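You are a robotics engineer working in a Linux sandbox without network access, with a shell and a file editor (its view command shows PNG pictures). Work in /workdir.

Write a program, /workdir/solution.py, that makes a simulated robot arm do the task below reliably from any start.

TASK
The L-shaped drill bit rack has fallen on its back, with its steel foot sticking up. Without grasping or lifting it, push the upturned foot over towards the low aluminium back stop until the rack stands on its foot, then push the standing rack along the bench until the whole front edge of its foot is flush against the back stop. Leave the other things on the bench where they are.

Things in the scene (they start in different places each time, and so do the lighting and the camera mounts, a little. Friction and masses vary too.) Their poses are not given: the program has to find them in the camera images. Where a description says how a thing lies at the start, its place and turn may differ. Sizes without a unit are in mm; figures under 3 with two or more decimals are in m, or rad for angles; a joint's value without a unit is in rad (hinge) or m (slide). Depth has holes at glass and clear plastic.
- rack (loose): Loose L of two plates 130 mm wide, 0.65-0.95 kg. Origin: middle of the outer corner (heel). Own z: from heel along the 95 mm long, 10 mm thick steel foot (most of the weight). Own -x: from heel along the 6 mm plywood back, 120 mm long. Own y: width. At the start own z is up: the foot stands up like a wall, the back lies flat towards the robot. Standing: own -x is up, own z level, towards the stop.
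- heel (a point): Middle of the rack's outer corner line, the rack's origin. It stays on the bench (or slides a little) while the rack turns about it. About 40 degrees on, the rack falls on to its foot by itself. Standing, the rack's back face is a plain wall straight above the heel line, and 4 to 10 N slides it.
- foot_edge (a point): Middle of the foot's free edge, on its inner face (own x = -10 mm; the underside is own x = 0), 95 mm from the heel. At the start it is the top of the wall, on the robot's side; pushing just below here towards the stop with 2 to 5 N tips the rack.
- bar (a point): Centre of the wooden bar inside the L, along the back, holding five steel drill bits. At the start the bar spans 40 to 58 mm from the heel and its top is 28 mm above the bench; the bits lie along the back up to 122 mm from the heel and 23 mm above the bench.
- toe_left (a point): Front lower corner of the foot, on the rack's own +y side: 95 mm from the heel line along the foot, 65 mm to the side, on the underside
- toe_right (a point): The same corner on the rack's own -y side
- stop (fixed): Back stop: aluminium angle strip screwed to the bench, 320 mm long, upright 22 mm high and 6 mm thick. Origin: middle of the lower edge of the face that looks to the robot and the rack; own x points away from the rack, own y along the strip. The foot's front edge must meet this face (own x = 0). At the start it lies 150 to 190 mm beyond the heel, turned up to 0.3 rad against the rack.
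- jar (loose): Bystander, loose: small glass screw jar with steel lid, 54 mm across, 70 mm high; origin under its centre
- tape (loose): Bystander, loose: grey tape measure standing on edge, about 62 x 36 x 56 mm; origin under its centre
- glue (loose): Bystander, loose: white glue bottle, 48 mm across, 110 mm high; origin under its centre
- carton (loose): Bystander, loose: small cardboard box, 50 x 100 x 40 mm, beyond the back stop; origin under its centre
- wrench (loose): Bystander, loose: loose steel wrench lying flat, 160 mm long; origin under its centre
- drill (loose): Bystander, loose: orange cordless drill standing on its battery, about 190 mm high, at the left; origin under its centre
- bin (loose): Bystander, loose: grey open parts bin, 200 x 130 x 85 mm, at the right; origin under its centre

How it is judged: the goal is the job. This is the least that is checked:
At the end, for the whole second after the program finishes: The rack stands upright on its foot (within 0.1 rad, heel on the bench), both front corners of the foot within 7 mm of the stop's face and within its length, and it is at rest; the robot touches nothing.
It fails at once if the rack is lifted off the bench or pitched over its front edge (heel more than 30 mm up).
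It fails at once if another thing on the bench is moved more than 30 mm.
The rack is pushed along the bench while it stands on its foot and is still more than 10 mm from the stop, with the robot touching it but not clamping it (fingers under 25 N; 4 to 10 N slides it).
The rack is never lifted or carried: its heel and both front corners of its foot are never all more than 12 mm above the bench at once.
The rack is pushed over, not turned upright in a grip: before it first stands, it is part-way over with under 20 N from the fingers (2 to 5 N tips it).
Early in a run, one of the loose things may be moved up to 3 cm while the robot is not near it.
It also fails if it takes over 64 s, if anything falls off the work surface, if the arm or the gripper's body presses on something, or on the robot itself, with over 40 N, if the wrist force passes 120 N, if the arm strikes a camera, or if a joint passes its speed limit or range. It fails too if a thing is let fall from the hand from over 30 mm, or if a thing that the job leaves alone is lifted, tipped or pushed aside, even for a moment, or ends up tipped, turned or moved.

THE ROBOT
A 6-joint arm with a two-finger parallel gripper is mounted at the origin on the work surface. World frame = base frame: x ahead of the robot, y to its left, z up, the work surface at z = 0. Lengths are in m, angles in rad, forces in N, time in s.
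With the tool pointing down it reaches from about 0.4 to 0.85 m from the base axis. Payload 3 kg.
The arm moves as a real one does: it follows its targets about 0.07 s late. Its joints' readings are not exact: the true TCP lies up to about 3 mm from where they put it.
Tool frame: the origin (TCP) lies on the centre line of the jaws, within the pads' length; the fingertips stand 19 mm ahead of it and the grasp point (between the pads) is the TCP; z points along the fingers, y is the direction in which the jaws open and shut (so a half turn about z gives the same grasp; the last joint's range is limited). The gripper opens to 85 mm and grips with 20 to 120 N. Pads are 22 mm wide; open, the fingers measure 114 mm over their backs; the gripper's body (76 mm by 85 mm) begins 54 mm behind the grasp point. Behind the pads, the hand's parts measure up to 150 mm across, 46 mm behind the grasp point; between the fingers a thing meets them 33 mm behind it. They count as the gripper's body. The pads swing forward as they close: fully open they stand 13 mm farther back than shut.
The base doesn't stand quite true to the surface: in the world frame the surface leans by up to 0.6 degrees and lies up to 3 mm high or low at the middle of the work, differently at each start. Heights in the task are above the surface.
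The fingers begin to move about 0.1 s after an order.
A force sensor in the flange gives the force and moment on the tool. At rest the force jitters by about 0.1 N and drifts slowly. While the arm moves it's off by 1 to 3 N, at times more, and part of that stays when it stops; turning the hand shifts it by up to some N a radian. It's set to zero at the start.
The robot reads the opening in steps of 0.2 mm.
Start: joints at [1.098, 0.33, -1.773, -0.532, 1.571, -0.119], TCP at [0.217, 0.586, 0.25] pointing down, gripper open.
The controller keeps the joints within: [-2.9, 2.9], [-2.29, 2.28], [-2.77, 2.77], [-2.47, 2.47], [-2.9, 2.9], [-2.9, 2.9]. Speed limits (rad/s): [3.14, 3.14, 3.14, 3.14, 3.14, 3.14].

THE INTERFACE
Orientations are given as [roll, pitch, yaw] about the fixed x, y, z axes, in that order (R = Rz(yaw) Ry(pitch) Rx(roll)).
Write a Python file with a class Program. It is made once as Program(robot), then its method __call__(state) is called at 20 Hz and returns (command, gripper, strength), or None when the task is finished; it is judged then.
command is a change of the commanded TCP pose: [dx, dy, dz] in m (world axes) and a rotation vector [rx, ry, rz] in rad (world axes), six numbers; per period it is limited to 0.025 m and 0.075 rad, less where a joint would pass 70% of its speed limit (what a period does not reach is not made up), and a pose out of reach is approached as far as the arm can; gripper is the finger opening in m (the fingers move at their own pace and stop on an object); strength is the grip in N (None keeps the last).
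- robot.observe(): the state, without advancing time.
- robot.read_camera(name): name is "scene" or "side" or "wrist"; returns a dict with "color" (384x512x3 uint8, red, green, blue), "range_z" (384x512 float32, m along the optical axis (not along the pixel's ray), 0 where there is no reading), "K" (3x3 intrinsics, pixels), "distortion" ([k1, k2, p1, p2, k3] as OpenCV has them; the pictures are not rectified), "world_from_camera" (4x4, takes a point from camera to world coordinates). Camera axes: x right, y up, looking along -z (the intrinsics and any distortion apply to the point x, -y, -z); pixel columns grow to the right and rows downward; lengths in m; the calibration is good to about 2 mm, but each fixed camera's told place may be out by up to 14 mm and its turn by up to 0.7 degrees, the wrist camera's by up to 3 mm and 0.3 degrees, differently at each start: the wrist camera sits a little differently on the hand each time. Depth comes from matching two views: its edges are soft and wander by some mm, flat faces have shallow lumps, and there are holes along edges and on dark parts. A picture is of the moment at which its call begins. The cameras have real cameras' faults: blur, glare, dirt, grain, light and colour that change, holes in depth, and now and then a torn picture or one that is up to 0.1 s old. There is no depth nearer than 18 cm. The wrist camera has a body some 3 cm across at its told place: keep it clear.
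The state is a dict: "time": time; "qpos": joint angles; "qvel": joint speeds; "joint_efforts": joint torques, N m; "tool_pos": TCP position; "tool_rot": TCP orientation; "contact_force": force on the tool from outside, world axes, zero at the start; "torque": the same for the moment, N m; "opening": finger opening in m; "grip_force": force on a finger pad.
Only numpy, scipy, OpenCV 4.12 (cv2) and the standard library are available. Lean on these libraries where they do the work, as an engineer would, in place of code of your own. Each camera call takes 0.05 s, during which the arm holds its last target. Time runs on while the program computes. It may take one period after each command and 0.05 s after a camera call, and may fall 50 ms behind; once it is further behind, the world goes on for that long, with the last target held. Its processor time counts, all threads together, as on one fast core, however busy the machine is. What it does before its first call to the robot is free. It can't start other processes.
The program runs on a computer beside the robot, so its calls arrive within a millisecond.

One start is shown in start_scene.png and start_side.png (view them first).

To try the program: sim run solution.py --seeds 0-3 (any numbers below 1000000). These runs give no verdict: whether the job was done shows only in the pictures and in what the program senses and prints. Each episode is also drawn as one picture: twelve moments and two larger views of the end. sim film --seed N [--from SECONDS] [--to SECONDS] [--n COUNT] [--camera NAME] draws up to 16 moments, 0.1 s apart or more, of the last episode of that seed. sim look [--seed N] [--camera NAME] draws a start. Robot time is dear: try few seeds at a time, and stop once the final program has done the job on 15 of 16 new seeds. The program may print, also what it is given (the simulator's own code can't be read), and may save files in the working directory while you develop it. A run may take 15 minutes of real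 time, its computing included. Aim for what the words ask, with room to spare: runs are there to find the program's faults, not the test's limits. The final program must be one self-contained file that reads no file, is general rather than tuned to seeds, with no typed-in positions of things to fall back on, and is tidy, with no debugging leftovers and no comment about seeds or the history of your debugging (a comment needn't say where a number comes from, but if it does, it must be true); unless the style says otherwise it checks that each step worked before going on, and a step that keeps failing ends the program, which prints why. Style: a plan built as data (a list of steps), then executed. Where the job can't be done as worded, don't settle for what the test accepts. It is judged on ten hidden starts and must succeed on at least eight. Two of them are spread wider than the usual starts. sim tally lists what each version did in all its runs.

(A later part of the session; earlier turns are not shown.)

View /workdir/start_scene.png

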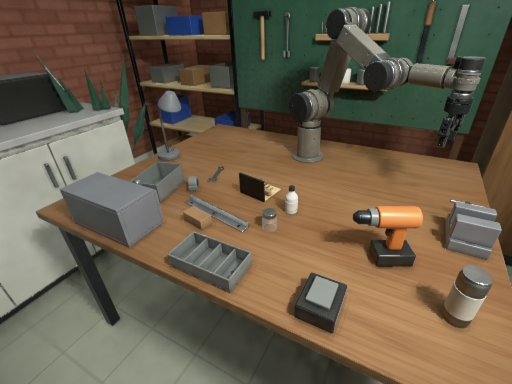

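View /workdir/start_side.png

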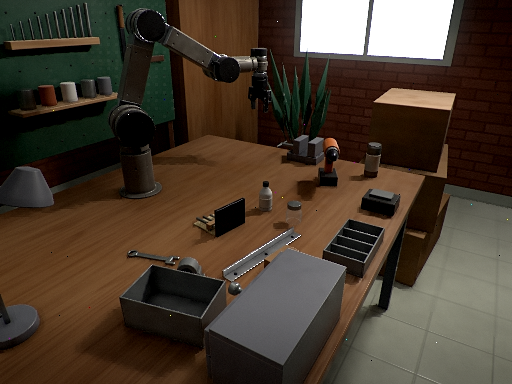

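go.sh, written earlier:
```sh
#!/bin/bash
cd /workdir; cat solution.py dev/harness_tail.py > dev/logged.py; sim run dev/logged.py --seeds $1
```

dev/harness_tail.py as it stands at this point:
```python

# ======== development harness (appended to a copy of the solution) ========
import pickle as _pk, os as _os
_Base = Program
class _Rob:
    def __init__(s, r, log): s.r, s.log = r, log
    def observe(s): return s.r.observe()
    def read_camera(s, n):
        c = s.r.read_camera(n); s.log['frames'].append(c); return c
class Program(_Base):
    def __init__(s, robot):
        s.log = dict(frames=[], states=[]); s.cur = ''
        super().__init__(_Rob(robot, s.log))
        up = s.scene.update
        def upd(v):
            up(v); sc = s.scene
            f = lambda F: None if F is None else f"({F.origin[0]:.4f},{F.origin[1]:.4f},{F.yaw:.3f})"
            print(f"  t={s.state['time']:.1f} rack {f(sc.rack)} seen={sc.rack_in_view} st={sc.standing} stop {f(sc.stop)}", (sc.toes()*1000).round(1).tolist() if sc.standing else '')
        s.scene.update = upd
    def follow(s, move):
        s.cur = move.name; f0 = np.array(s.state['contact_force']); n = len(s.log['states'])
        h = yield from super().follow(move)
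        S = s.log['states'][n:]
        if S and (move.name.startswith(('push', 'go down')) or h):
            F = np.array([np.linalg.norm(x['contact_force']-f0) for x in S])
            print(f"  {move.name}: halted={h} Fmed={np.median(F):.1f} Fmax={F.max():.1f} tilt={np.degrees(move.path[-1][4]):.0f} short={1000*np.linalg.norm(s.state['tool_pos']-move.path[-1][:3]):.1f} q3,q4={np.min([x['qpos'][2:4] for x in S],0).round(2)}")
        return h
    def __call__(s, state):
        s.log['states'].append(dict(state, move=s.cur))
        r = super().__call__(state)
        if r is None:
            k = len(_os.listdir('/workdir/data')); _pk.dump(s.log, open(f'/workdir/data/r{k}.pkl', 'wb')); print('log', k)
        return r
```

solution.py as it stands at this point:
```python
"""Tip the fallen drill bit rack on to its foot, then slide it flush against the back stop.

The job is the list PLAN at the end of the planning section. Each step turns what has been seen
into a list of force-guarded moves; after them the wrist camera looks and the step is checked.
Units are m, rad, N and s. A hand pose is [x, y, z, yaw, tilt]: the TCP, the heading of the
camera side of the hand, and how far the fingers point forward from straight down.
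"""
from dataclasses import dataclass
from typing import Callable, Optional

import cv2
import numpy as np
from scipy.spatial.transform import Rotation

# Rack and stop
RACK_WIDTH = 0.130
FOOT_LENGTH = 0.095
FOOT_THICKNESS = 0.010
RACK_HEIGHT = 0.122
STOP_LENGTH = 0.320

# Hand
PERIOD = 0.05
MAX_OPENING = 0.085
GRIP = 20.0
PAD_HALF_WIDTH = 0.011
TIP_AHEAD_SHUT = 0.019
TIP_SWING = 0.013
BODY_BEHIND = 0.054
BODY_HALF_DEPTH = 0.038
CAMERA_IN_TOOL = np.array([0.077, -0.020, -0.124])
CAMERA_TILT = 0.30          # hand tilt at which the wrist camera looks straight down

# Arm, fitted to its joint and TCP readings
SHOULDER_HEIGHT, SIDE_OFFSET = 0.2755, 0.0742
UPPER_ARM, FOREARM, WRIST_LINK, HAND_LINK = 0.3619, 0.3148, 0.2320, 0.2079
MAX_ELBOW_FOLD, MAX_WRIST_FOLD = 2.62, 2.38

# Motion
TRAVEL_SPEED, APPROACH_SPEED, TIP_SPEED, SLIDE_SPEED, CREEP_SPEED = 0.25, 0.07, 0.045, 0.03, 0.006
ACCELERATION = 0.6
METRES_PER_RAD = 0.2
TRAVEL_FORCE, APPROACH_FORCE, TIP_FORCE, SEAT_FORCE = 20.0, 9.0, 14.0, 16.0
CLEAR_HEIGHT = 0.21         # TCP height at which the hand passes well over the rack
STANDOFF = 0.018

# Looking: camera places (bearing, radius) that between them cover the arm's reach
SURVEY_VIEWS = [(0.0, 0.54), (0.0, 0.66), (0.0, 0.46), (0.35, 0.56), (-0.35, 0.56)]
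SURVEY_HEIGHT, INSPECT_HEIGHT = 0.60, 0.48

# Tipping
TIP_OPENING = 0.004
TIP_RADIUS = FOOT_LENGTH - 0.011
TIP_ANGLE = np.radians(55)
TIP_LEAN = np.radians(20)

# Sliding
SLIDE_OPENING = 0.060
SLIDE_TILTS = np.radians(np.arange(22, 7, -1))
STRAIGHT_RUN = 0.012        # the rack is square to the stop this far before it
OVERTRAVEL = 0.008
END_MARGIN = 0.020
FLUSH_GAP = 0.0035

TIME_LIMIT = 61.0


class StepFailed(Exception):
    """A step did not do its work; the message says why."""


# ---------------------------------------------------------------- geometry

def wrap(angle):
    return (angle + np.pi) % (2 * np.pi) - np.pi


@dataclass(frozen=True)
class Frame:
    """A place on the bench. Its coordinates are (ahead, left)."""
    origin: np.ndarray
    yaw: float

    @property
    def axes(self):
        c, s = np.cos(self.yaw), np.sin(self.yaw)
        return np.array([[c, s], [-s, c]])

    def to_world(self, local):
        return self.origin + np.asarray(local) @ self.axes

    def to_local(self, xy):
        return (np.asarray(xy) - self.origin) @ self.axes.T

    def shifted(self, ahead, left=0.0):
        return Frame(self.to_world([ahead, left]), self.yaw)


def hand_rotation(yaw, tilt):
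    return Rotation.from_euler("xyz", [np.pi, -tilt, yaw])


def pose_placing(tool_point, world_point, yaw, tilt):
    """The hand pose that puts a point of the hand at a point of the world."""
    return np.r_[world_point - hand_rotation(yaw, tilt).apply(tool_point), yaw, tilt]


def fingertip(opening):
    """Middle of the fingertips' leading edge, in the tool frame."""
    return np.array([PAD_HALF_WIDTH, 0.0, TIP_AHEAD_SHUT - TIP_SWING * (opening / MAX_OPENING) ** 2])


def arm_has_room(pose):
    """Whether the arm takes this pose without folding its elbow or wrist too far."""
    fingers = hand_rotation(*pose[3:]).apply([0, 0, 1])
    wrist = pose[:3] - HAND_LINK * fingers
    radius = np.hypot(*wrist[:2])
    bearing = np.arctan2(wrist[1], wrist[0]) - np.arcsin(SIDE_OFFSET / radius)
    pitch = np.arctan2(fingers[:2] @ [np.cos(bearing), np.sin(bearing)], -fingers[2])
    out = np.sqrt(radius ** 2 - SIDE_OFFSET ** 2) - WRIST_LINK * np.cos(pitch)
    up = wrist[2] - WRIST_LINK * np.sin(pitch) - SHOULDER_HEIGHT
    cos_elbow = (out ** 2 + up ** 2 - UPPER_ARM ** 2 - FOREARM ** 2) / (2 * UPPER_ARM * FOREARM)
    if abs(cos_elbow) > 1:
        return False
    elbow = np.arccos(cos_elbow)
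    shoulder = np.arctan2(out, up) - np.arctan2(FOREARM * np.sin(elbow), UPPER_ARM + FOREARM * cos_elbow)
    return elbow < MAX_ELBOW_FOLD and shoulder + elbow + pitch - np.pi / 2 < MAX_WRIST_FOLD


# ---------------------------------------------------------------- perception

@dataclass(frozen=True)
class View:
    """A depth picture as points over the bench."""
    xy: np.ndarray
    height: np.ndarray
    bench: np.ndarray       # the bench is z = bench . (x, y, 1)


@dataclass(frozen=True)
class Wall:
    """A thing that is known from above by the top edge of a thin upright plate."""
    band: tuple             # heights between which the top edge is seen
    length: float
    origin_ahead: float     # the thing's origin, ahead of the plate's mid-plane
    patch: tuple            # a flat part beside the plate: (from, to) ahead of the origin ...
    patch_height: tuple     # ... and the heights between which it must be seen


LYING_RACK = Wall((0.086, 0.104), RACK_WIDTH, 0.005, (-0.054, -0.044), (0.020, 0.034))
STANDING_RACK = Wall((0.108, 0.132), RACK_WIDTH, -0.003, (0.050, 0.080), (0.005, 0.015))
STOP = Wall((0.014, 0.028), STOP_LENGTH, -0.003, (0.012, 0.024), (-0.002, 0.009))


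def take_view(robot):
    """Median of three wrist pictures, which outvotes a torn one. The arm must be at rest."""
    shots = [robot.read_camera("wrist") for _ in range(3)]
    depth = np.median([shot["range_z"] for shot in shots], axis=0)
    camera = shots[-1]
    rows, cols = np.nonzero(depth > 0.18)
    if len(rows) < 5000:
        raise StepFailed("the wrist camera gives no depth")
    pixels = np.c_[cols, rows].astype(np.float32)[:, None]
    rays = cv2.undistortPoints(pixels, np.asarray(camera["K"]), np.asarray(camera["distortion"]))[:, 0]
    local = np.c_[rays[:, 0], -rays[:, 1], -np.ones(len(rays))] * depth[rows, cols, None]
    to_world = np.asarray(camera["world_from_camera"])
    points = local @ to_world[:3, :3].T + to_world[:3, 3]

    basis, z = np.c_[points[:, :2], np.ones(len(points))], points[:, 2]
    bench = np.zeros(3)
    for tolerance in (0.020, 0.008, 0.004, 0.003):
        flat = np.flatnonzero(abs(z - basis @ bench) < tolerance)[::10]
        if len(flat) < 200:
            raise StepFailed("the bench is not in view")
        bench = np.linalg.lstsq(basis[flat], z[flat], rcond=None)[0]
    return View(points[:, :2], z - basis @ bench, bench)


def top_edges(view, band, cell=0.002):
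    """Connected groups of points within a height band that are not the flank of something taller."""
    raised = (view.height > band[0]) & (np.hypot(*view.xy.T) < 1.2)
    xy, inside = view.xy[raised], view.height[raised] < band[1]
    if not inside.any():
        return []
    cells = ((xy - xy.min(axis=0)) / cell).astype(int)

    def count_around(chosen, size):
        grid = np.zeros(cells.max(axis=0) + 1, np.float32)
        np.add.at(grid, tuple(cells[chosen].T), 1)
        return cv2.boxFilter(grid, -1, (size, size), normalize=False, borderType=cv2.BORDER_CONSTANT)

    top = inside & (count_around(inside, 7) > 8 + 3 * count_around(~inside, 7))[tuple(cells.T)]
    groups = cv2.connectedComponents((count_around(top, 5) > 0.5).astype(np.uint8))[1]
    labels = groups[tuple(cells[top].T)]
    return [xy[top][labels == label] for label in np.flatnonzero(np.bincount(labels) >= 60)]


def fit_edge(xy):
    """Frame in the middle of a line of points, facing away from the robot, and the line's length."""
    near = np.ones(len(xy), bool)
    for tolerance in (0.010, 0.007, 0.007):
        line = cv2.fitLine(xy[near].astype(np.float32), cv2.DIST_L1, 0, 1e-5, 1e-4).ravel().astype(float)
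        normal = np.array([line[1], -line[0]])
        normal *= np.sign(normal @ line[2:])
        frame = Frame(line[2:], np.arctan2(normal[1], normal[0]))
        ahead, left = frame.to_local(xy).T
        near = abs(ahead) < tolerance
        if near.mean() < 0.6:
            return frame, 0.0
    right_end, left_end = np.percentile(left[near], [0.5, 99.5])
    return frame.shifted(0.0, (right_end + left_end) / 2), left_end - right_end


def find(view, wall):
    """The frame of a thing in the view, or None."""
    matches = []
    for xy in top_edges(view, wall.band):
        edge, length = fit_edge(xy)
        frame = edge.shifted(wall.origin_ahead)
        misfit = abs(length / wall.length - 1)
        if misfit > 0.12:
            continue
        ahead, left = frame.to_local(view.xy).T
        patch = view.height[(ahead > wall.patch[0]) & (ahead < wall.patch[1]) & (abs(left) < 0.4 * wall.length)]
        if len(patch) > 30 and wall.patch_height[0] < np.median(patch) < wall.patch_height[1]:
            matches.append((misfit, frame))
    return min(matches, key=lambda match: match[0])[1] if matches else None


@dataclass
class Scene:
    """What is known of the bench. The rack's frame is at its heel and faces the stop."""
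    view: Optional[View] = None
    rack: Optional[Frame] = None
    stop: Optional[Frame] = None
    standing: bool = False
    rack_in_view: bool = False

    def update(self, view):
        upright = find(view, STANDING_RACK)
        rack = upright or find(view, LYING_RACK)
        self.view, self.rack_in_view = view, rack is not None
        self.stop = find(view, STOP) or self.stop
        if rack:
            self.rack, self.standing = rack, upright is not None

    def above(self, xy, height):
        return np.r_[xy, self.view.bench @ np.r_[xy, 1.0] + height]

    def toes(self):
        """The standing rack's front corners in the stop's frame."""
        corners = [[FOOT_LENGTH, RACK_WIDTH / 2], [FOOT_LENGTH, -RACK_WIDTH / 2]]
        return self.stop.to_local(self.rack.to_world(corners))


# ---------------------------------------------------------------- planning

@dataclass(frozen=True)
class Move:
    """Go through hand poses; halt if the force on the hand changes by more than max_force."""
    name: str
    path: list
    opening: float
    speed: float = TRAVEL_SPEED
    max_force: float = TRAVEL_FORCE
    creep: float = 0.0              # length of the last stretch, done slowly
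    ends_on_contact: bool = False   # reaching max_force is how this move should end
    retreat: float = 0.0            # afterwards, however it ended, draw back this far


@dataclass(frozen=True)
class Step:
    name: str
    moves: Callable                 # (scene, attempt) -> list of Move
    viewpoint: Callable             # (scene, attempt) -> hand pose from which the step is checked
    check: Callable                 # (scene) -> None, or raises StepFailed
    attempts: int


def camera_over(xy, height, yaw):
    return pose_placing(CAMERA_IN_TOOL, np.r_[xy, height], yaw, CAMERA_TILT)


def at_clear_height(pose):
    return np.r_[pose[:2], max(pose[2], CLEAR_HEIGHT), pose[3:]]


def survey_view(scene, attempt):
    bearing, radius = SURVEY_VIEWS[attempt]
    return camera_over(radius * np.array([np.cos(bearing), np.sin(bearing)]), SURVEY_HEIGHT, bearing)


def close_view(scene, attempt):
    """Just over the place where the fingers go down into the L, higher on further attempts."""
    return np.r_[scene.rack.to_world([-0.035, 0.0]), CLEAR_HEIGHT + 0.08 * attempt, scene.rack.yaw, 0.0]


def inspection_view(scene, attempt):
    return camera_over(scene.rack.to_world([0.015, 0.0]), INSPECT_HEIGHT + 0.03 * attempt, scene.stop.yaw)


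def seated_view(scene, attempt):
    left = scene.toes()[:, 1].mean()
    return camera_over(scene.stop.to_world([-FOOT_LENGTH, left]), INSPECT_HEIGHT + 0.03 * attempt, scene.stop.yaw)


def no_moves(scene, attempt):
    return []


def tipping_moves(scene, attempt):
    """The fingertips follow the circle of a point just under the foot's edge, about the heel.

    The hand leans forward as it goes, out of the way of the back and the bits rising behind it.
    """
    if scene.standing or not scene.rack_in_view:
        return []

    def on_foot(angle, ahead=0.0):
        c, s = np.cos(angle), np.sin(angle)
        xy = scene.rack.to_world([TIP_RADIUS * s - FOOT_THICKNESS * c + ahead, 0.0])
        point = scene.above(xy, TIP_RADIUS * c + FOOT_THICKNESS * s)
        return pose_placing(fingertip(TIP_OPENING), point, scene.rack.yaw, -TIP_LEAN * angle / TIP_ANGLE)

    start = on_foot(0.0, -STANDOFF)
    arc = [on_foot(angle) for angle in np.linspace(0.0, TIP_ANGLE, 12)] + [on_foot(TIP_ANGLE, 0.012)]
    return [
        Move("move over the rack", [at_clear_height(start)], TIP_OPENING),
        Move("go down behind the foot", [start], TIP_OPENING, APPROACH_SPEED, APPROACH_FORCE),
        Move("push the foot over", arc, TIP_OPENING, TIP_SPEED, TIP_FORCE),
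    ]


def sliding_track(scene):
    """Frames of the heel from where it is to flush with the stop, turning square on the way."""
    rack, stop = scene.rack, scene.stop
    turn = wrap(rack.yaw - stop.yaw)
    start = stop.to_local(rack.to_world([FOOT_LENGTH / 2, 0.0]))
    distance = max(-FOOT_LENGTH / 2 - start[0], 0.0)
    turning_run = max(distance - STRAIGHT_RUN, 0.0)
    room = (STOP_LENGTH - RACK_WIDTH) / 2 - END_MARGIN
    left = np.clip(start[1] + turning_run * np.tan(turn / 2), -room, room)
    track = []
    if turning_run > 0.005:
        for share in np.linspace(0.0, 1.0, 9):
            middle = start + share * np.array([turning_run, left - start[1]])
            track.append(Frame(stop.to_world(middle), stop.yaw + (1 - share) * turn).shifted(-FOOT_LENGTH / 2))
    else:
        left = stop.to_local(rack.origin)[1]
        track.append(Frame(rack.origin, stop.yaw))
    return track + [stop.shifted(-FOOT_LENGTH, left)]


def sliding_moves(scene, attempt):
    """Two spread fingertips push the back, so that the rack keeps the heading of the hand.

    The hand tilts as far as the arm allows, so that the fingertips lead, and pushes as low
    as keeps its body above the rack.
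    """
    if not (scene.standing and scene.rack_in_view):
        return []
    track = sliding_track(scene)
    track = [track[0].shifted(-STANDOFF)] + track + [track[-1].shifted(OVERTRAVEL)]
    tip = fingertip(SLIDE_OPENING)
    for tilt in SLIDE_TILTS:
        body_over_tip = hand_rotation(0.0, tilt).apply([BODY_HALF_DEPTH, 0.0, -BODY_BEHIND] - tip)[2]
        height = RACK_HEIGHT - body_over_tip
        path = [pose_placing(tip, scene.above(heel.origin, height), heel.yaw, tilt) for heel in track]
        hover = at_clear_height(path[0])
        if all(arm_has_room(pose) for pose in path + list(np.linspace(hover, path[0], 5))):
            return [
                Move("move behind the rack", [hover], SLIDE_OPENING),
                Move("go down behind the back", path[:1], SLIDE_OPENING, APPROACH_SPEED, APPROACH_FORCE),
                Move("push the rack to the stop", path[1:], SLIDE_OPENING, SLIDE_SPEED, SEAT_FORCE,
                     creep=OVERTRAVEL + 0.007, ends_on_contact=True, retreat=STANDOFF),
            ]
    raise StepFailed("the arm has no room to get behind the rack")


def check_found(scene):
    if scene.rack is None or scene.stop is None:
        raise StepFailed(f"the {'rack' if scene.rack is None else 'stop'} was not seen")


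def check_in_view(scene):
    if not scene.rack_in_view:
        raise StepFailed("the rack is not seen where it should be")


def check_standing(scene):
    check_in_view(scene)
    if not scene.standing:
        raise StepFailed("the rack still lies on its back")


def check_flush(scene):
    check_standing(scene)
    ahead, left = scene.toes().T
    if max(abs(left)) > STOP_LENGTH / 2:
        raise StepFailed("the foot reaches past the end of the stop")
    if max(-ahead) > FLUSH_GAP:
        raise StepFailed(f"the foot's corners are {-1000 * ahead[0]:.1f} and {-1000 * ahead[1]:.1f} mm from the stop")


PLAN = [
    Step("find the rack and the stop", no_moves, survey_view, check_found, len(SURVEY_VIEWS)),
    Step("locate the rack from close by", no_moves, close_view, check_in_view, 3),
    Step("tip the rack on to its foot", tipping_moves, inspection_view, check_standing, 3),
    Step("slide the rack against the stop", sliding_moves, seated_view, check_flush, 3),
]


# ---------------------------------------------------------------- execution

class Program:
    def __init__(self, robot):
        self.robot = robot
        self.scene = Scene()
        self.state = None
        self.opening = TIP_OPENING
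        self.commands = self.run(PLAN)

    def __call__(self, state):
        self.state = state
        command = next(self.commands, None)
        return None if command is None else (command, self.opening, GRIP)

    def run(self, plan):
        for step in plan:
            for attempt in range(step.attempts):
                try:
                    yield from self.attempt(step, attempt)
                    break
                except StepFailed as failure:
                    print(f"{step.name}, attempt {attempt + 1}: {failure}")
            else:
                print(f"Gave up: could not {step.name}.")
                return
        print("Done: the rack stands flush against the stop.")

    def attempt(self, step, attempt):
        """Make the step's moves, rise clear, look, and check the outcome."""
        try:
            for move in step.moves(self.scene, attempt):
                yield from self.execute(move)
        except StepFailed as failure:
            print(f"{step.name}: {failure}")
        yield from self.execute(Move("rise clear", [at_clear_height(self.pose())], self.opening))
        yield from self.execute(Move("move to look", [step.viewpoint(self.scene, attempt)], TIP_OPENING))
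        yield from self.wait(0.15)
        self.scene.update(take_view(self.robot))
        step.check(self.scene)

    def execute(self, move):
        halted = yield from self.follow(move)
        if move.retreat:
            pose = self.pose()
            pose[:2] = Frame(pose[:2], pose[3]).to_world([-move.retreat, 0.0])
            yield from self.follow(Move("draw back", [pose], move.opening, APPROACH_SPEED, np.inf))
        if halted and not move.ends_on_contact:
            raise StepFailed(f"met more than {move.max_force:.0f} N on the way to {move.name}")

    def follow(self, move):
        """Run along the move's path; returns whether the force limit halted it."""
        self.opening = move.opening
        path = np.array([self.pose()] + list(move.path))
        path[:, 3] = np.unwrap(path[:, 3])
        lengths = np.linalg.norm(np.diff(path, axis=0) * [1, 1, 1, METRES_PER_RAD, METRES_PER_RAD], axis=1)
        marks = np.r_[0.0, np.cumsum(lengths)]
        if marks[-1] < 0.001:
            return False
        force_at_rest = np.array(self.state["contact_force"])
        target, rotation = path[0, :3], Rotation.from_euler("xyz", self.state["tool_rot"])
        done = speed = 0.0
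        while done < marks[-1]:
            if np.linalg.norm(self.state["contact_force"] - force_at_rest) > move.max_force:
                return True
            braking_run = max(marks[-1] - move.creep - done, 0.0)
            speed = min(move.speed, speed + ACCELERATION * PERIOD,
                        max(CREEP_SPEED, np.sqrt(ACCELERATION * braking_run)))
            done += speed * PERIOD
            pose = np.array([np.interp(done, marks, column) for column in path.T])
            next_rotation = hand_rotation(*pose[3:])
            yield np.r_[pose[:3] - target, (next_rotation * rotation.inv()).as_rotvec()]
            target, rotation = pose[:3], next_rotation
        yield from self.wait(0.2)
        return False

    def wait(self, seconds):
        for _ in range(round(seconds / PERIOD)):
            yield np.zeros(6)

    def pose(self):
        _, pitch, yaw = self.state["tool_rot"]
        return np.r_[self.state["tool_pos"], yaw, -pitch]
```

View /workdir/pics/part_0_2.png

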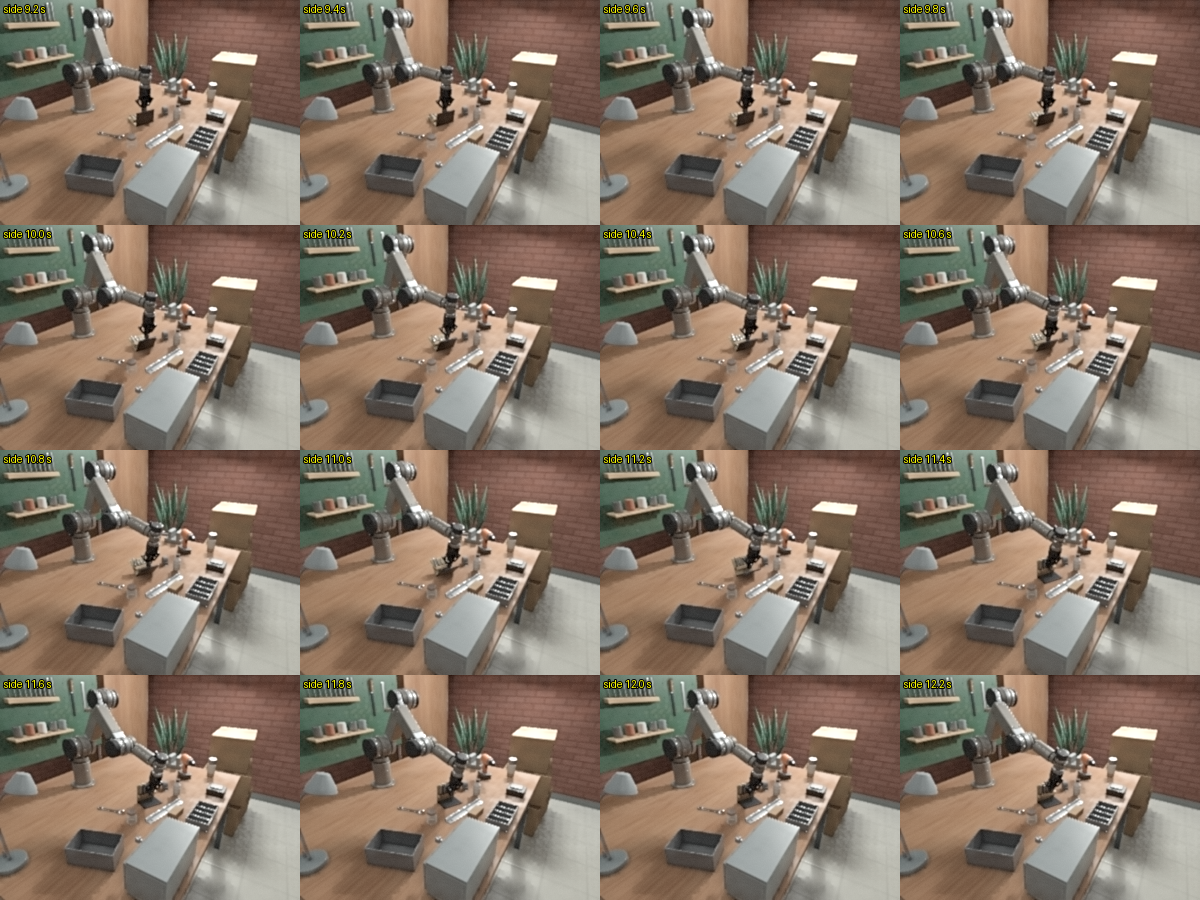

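```bash
cd /workdir; python3 - <<'E'
s=open('solution.py').read()
def rep(a,b):
    global s
    assert s.count(a)==1,a
    s=s.replace(a,b)
rep("MAX_ELBOW_FOLD, MAX_WRIST_FOLD = 2.62, 2.38","MAX_ELBOW_FOLD, MAX_WRIST_FOLD = 2.70, 2.38")
rep("20.0, 9.0, 14.0, 16.0","20.0, 9.0, 14.0, 19.0")
rep("SLIDE_TILTS = np.radians(np.arange(22, 7, -1))","SLIDE_TILTS = np.radians(np.arange(22, -1, -1))")
rep("""FLUSH_GAP = 0.0035

TIME_LIMIT = 61.0
""","""FLUSH_GAP = 0.003
DRAG_FORCE, DRAG_RISE, MAX_DRAG_RISE = 3.0, 0.00015, 0.005

LAST_ATTEMPT_TIME = 50.0    # an attempt begun later might not end within the 64 s allowed
""")
rep("""    ends_on_contact: bool = False   # reaching max_force is how this move should end
    retreat: float = 0.0            # afterwards, however it ended, draw back this far
""","""    seats: bool = False             # a push home: it should end on max_force
""")
rep("creep=OVERTRAVEL + 0.007, ends_on_contact=True, retreat=STANDOFF),","creep=OVERTRAVEL + 0.007, seats=True),")
rep('''    def toes(self):''','''    def require_clear(self, heels):
        """Fail if anything lies where the standing rack's foot would be with its heel at these frames."""
        xy = self.view.xy[(self.view.height > 0.004) & (self.view.height < RACK_HEIGHT)]
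        rack_front = FOOT_LENGTH if self.standing else 0.0
        xy = xy[(self.rack.to_local(xy)[:, 0] > rack_front + 0.012) & (self.stop.to_local(xy)[:, 0] < -0.012)]
        for heel in heels:
            ahead, left = heel.to_local(xy).T
            if np.count_nonzero((ahead > 0) & (ahead < FOOT_LENGTH) & (abs(left) < RACK_WIDTH / 2)) > 60:
                raise StepFailed("something lies in the rack's way")

    def toes(self):''')
rep('''        return []

    def on_foot''','''        return []
    scene.require_clear([scene.rack])

    def on_foot''')
rep('''    track = sliding_track(scene)
''','''    track = sliding_track(scene)
    scene.require_clear(track)
''')
old=s[s.index("    def run(self, plan):"):s.index("    def wait(self, seconds):")]
new='''    def run(self, plan):
        for step in plan:
            for attempt in range(step.attempts):
                if self.state["time"] > LAST_ATTEMPT_TIME:
                    print(f"Gave up: no time left to {step.name}.")
                    return
                try:
                    yield from self.attempt(step, attempt)
                    break
                except StepFailed as failure:
                    print(f"{step.name}, attempt {attempt + 1}: {failure}")
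            else:
                print(f"Gave up: could not {step.name}.")
                return
        print("Done: the rack stands flush against the stop.")

    def attempt(self, step, attempt):
        """Make the step's moves, rise clear, look, and check the outcome."""
        try:
            for move in step.moves(self.scene, attempt):
                yield from self.execute(move)
        except StepFailed as failure:
            print(f"{step.name}: {failure}")
        self.scene.rack_in_view = False
        yield from self.execute(Move("rise clear", [at_clear_height(self.pose())], self.opening))
        yield from self.execute(Move("move to look", [step.viewpoint(self.scene, attempt)], TIP_OPENING))
        yield from self.wait(0.15)
        self.scene.update(take_view(self.robot))
        step.check(self.scene)

    def execute(self, move):
        """Follow the move, and draw back if it may have ended in contact."""
        halted, heading = yield from self.follow(move)
        if halted or move.seats:
            back = self.pose() - np.r_[STANDOFF * heading, 0.0, 0.0]
            yield from self.follow(Move("draw back", [back], move.opening, APPROACH_SPEED, np.inf))
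        if halted and not move.seats:
            raise StepFailed(f"met more than {move.max_force:.0f} N while trying to {move.name}")

    def follow(self, move):
        """Run along the move's path. Returns whether force halted it, and its last direction."""
        self.opening = move.opening
        path = np.array([self.pose()] + list(move.path))
        path[:, 3] = np.unwrap(path[:, 3])
        lengths = np.linalg.norm(np.diff(path, axis=0) * [1, 1, 1, METRES_PER_RAD, METRES_PER_RAD], axis=1)
        marks = np.r_[0.0, np.cumsum(lengths)]
        force_at_rest = np.array(self.state["contact_force"])
        target, rotation = path[0, :3], Rotation.from_euler("xyz", self.state["tool_rot"])
        done, speed, rise, heading = 0.0, 0.0, 0.0, np.zeros(3)
        while done < marks[-1]:
            force = self.state["contact_force"] - force_at_rest
            if np.linalg.norm(force) > move.max_force:
                return True, heading
            braking_run = max(marks[-1] - move.creep - done, 0.0)
            speed = min(move.speed, speed + ACCELERATION * PERIOD,
                        max(CREEP_SPEED, np.sqrt(ACCELERATION * braking_run)))
            done += speed * PERIOD
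            pose = np.array([np.interp(done, marks, column) for column in path.T])
            shift, next_rotation = pose[:3] - target, hand_rotation(*pose[3:])
            heading = shift / max(np.linalg.norm(shift), 1e-9)
            # Fingertips that sink drag the rack down on to the bench and could jam it: ease them up.
            if move.seats and force[2] > DRAG_FORCE and rise < MAX_DRAG_RISE:
                shift[2] += DRAG_RISE
                rise += DRAG_RISE
            yield np.r_[shift, (next_rotation * rotation.inv()).as_rotvec()]
            target, rotation = pose[:3], next_rotation
        yield from self.wait(0.2)
        return False, heading

'''
s=s.replace(old,new)
open('solution.py','w').write(s)
h=open('dev/harness_tail.py').read().replace("or h):","or h[0]):").replace("halted={h}","halted={h[0]}")
open('dev/harness_tail.py','w').write(h)
E
dev/go.sh 2-5
```

```text
seed 2: ran (29.37 s, 0.12 s of it while the program computed)
  peaks (forces smoothed over 0.04 s; joint_speed as a share of its limit): {'wrist_N': 23.06, 'joint_speed': 0.4}
  printed:
      t=4.0 rack (0.5087,0.0382,-0.466) seen=True st=False stop (0.6661,-0.0126,-0.208) 
      t=6.5 rack (0.5078,0.0402,-0.475) seen=True st=False stop (0.6661,-0.0126,-0.208) 
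      go down behind the foot: halted=False Fmed=0.9 Fmax=2.2 tilt=-0 short=2.2 q3,q4=[-2.43 -1.24]
      push the foot over: halted=False Fmed=1.6 Fmax=4.6 tilt=-20 short=0.6 q3,q4=[-2.43 -1.24]
      t=15.2 rack (0.5099,0.0389,-0.471) seen=True st=True stop (0.6654,-0.0109,-0.204) [[-53.6, 54.9], [-87.9, -70.5]]
      go down behind the back: halted=False Fmed=1.1 Fmax=2.7 tilt=22 short=1.9 q3,q4=[-2.57 -2.27]
      push the rack to the stop: halted=True Fmed=5.0 Fmax=21.1 tilt=22 short=4.6 q3,q4=[-2.49 -2.27]
      t=27.9 rack (0.5729,0.0040,-0.205) seen=True st=True stop (0.6660,-0.0108,-0.208) [[0.7, 60.5], [1.1, -69.5]]
    Done: the rack stands flush against the stop.
    log 5
seed 3: ran (29.17 s, 0.12 s of it while the program computed)
  peaks (forces smoothed over 0.04 s; joint_speed as a share of its limit): {'wrist_N': 25.73, 'joint_speed': 0.44}
  printed:
      t=4.0 rack (0.5051,-0.1368,-0.164) seen=True st=False stop (0.6908,-0.1242,0.043) 
      t=6.4 rack (0.5061,-0.1381,-0.161) seen=True st=False stop (0.6908,-0.1242,0.043) 
      go down behind the foot: halted=False Fmed=1.1 Fmax=1.8 tilt=-0 short=2.5 q3,q4=[-2.4  -1.23]
      push the foot over: halted=False Fmed=1.8 Fmax=4.8 tilt=-20 short=0.4 q3,q4=[-2.4  -1.23]
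      t=15.1 rack (0.5067,-0.1388,-0.154) seen=True st=True stop (0.6890,-0.1239,0.040) [[-77.0, 37.9], [-102.1, -89.7]]
      go down behind the back: halted=False Fmed=1.0 Fmax=1.9 tilt=22 short=2.8 q3,q4=[-2.58 -2.32]
      push the rack to the stop: halted=True Fmed=6.8 Fmax=24.9 tilt=22 short=5.1 q3,q4=[-2.49 -2.32]
      t=27.7 rack (0.5957,-0.1521,0.040) seen=True st=True stop (0.6899,-0.1236,0.040) [[-0.2, 40.2], [-0.3, -89.8]]
    Done: the rack stands flush against the stop.
    log 4
seed 4: ran (28.17 s, 0.12 s of it while the program computed)
  peaks (forces smoothed over 0.04 s; joint_speed as a share of its limit): {'wrist_N': 23.49, 'joint_speed': 0.42}
  printed:
      t=4.0 rack (0.5007,0.0165,-0.319) seen=True st=False stop (0.6707,0.0003,-0.149) 
      t=6.3 rack (0.4997,0.0156,-0.320) seen=True st=False stop (0.6707,0.0003,-0.149) 
      go down behind the foot: halted=False Fmed=1.1 Fmax=2.1 tilt=-0 short=2.4 q3,q4=[-2.47 -1.27]
      push the foot over: halted=False Fmed=1.7 Fmax=4.9 tilt=-20 short=0.8 q3,q4=[-2.47 -1.27]
      t=15.1 rack (0.5026,0.0141,-0.311) seen=True st=True stop (0.6700,0.0019,-0.150) [[-63.1, 36.0], [-84.0, -92.3]]
      go down behind the back: halted=False Fmed=1.3 Fmax=2.8 tilt=21 short=2.6 q3,q4=[-2.62 -2.36]
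      push the rack to the stop: halted=True Fmed=5.2 Fmax=23.2 tilt=21 short=7.3 q3,q4=[-2.54 -2.36]
      t=26.7 rack (0.5734,-0.0107,-0.150) seen=True st=True stop (0.6703,0.0018,-0.151) [[1.1, 38.1], [1.1, -91.9]]
    Done: the rack stands flush against the stop.
    log 3
seed 5: ran (29.16 s, 0.11 s of it while the program computed)
  peaks (forces smoothed over 0.04 s; joint_speed as a share of its limit): {'wrist_N': 22.91, 'joint_speed': 0.38}
  printed:
      t=4.0 rack (0.4977,0.1435,-0.388) seen=True st=False stop (0.6837,0.1351,-0.112) 
      t=6.6 rack (0.4949,0.1425,-0.383) seen=True st=False stop (0.6837,0.1351,-0.112) 
      go down behind the foot: halted=False Fmed=1.3 Fmax=2.8 tilt=-0 short=1.7 q3,q4=[-2.4  -1.23]
      push the foot over: halted=False Fmed=2.0 Fmax=4.3 tilt=-20 short=0.3 q3,q4=[-2.4  -1.23]
      t=15.4 rack (0.4979,0.1420,-0.378) seen=True st=True stop (0.6818,0.1338,-0.107) [[-74.8, 25.8], [-109.6, -99.4]]
      go down behind the back: halted=False Fmed=2.0 Fmax=3.4 tilt=22 short=1.8 q3,q4=[-2.53 -2.17]
      push the rack to the stop: halted=True Fmed=5.6 Fmax=22.2 tilt=22 short=9.8 q3,q4=[-2.46 -2.17]
      t=27.7 rack (0.5845,0.1073,-0.107) seen=True st=True stop (0.6822,0.1328,-0.111) [[0.4, 29.2], [0.9, -100.8]]
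    Done: the rack stands flush against the stop.
    log 6
seed 2 drawn, picture: /workdir/pics/film_7_2.png
seed 3 drawn, picture: /workdir/pics/film_7_3.png
seed 4 drawn, picture: /workdir/pics/film_7_4.png
seed 5 drawn, picture: /workdir/pics/film_7_5.png
4 run
```

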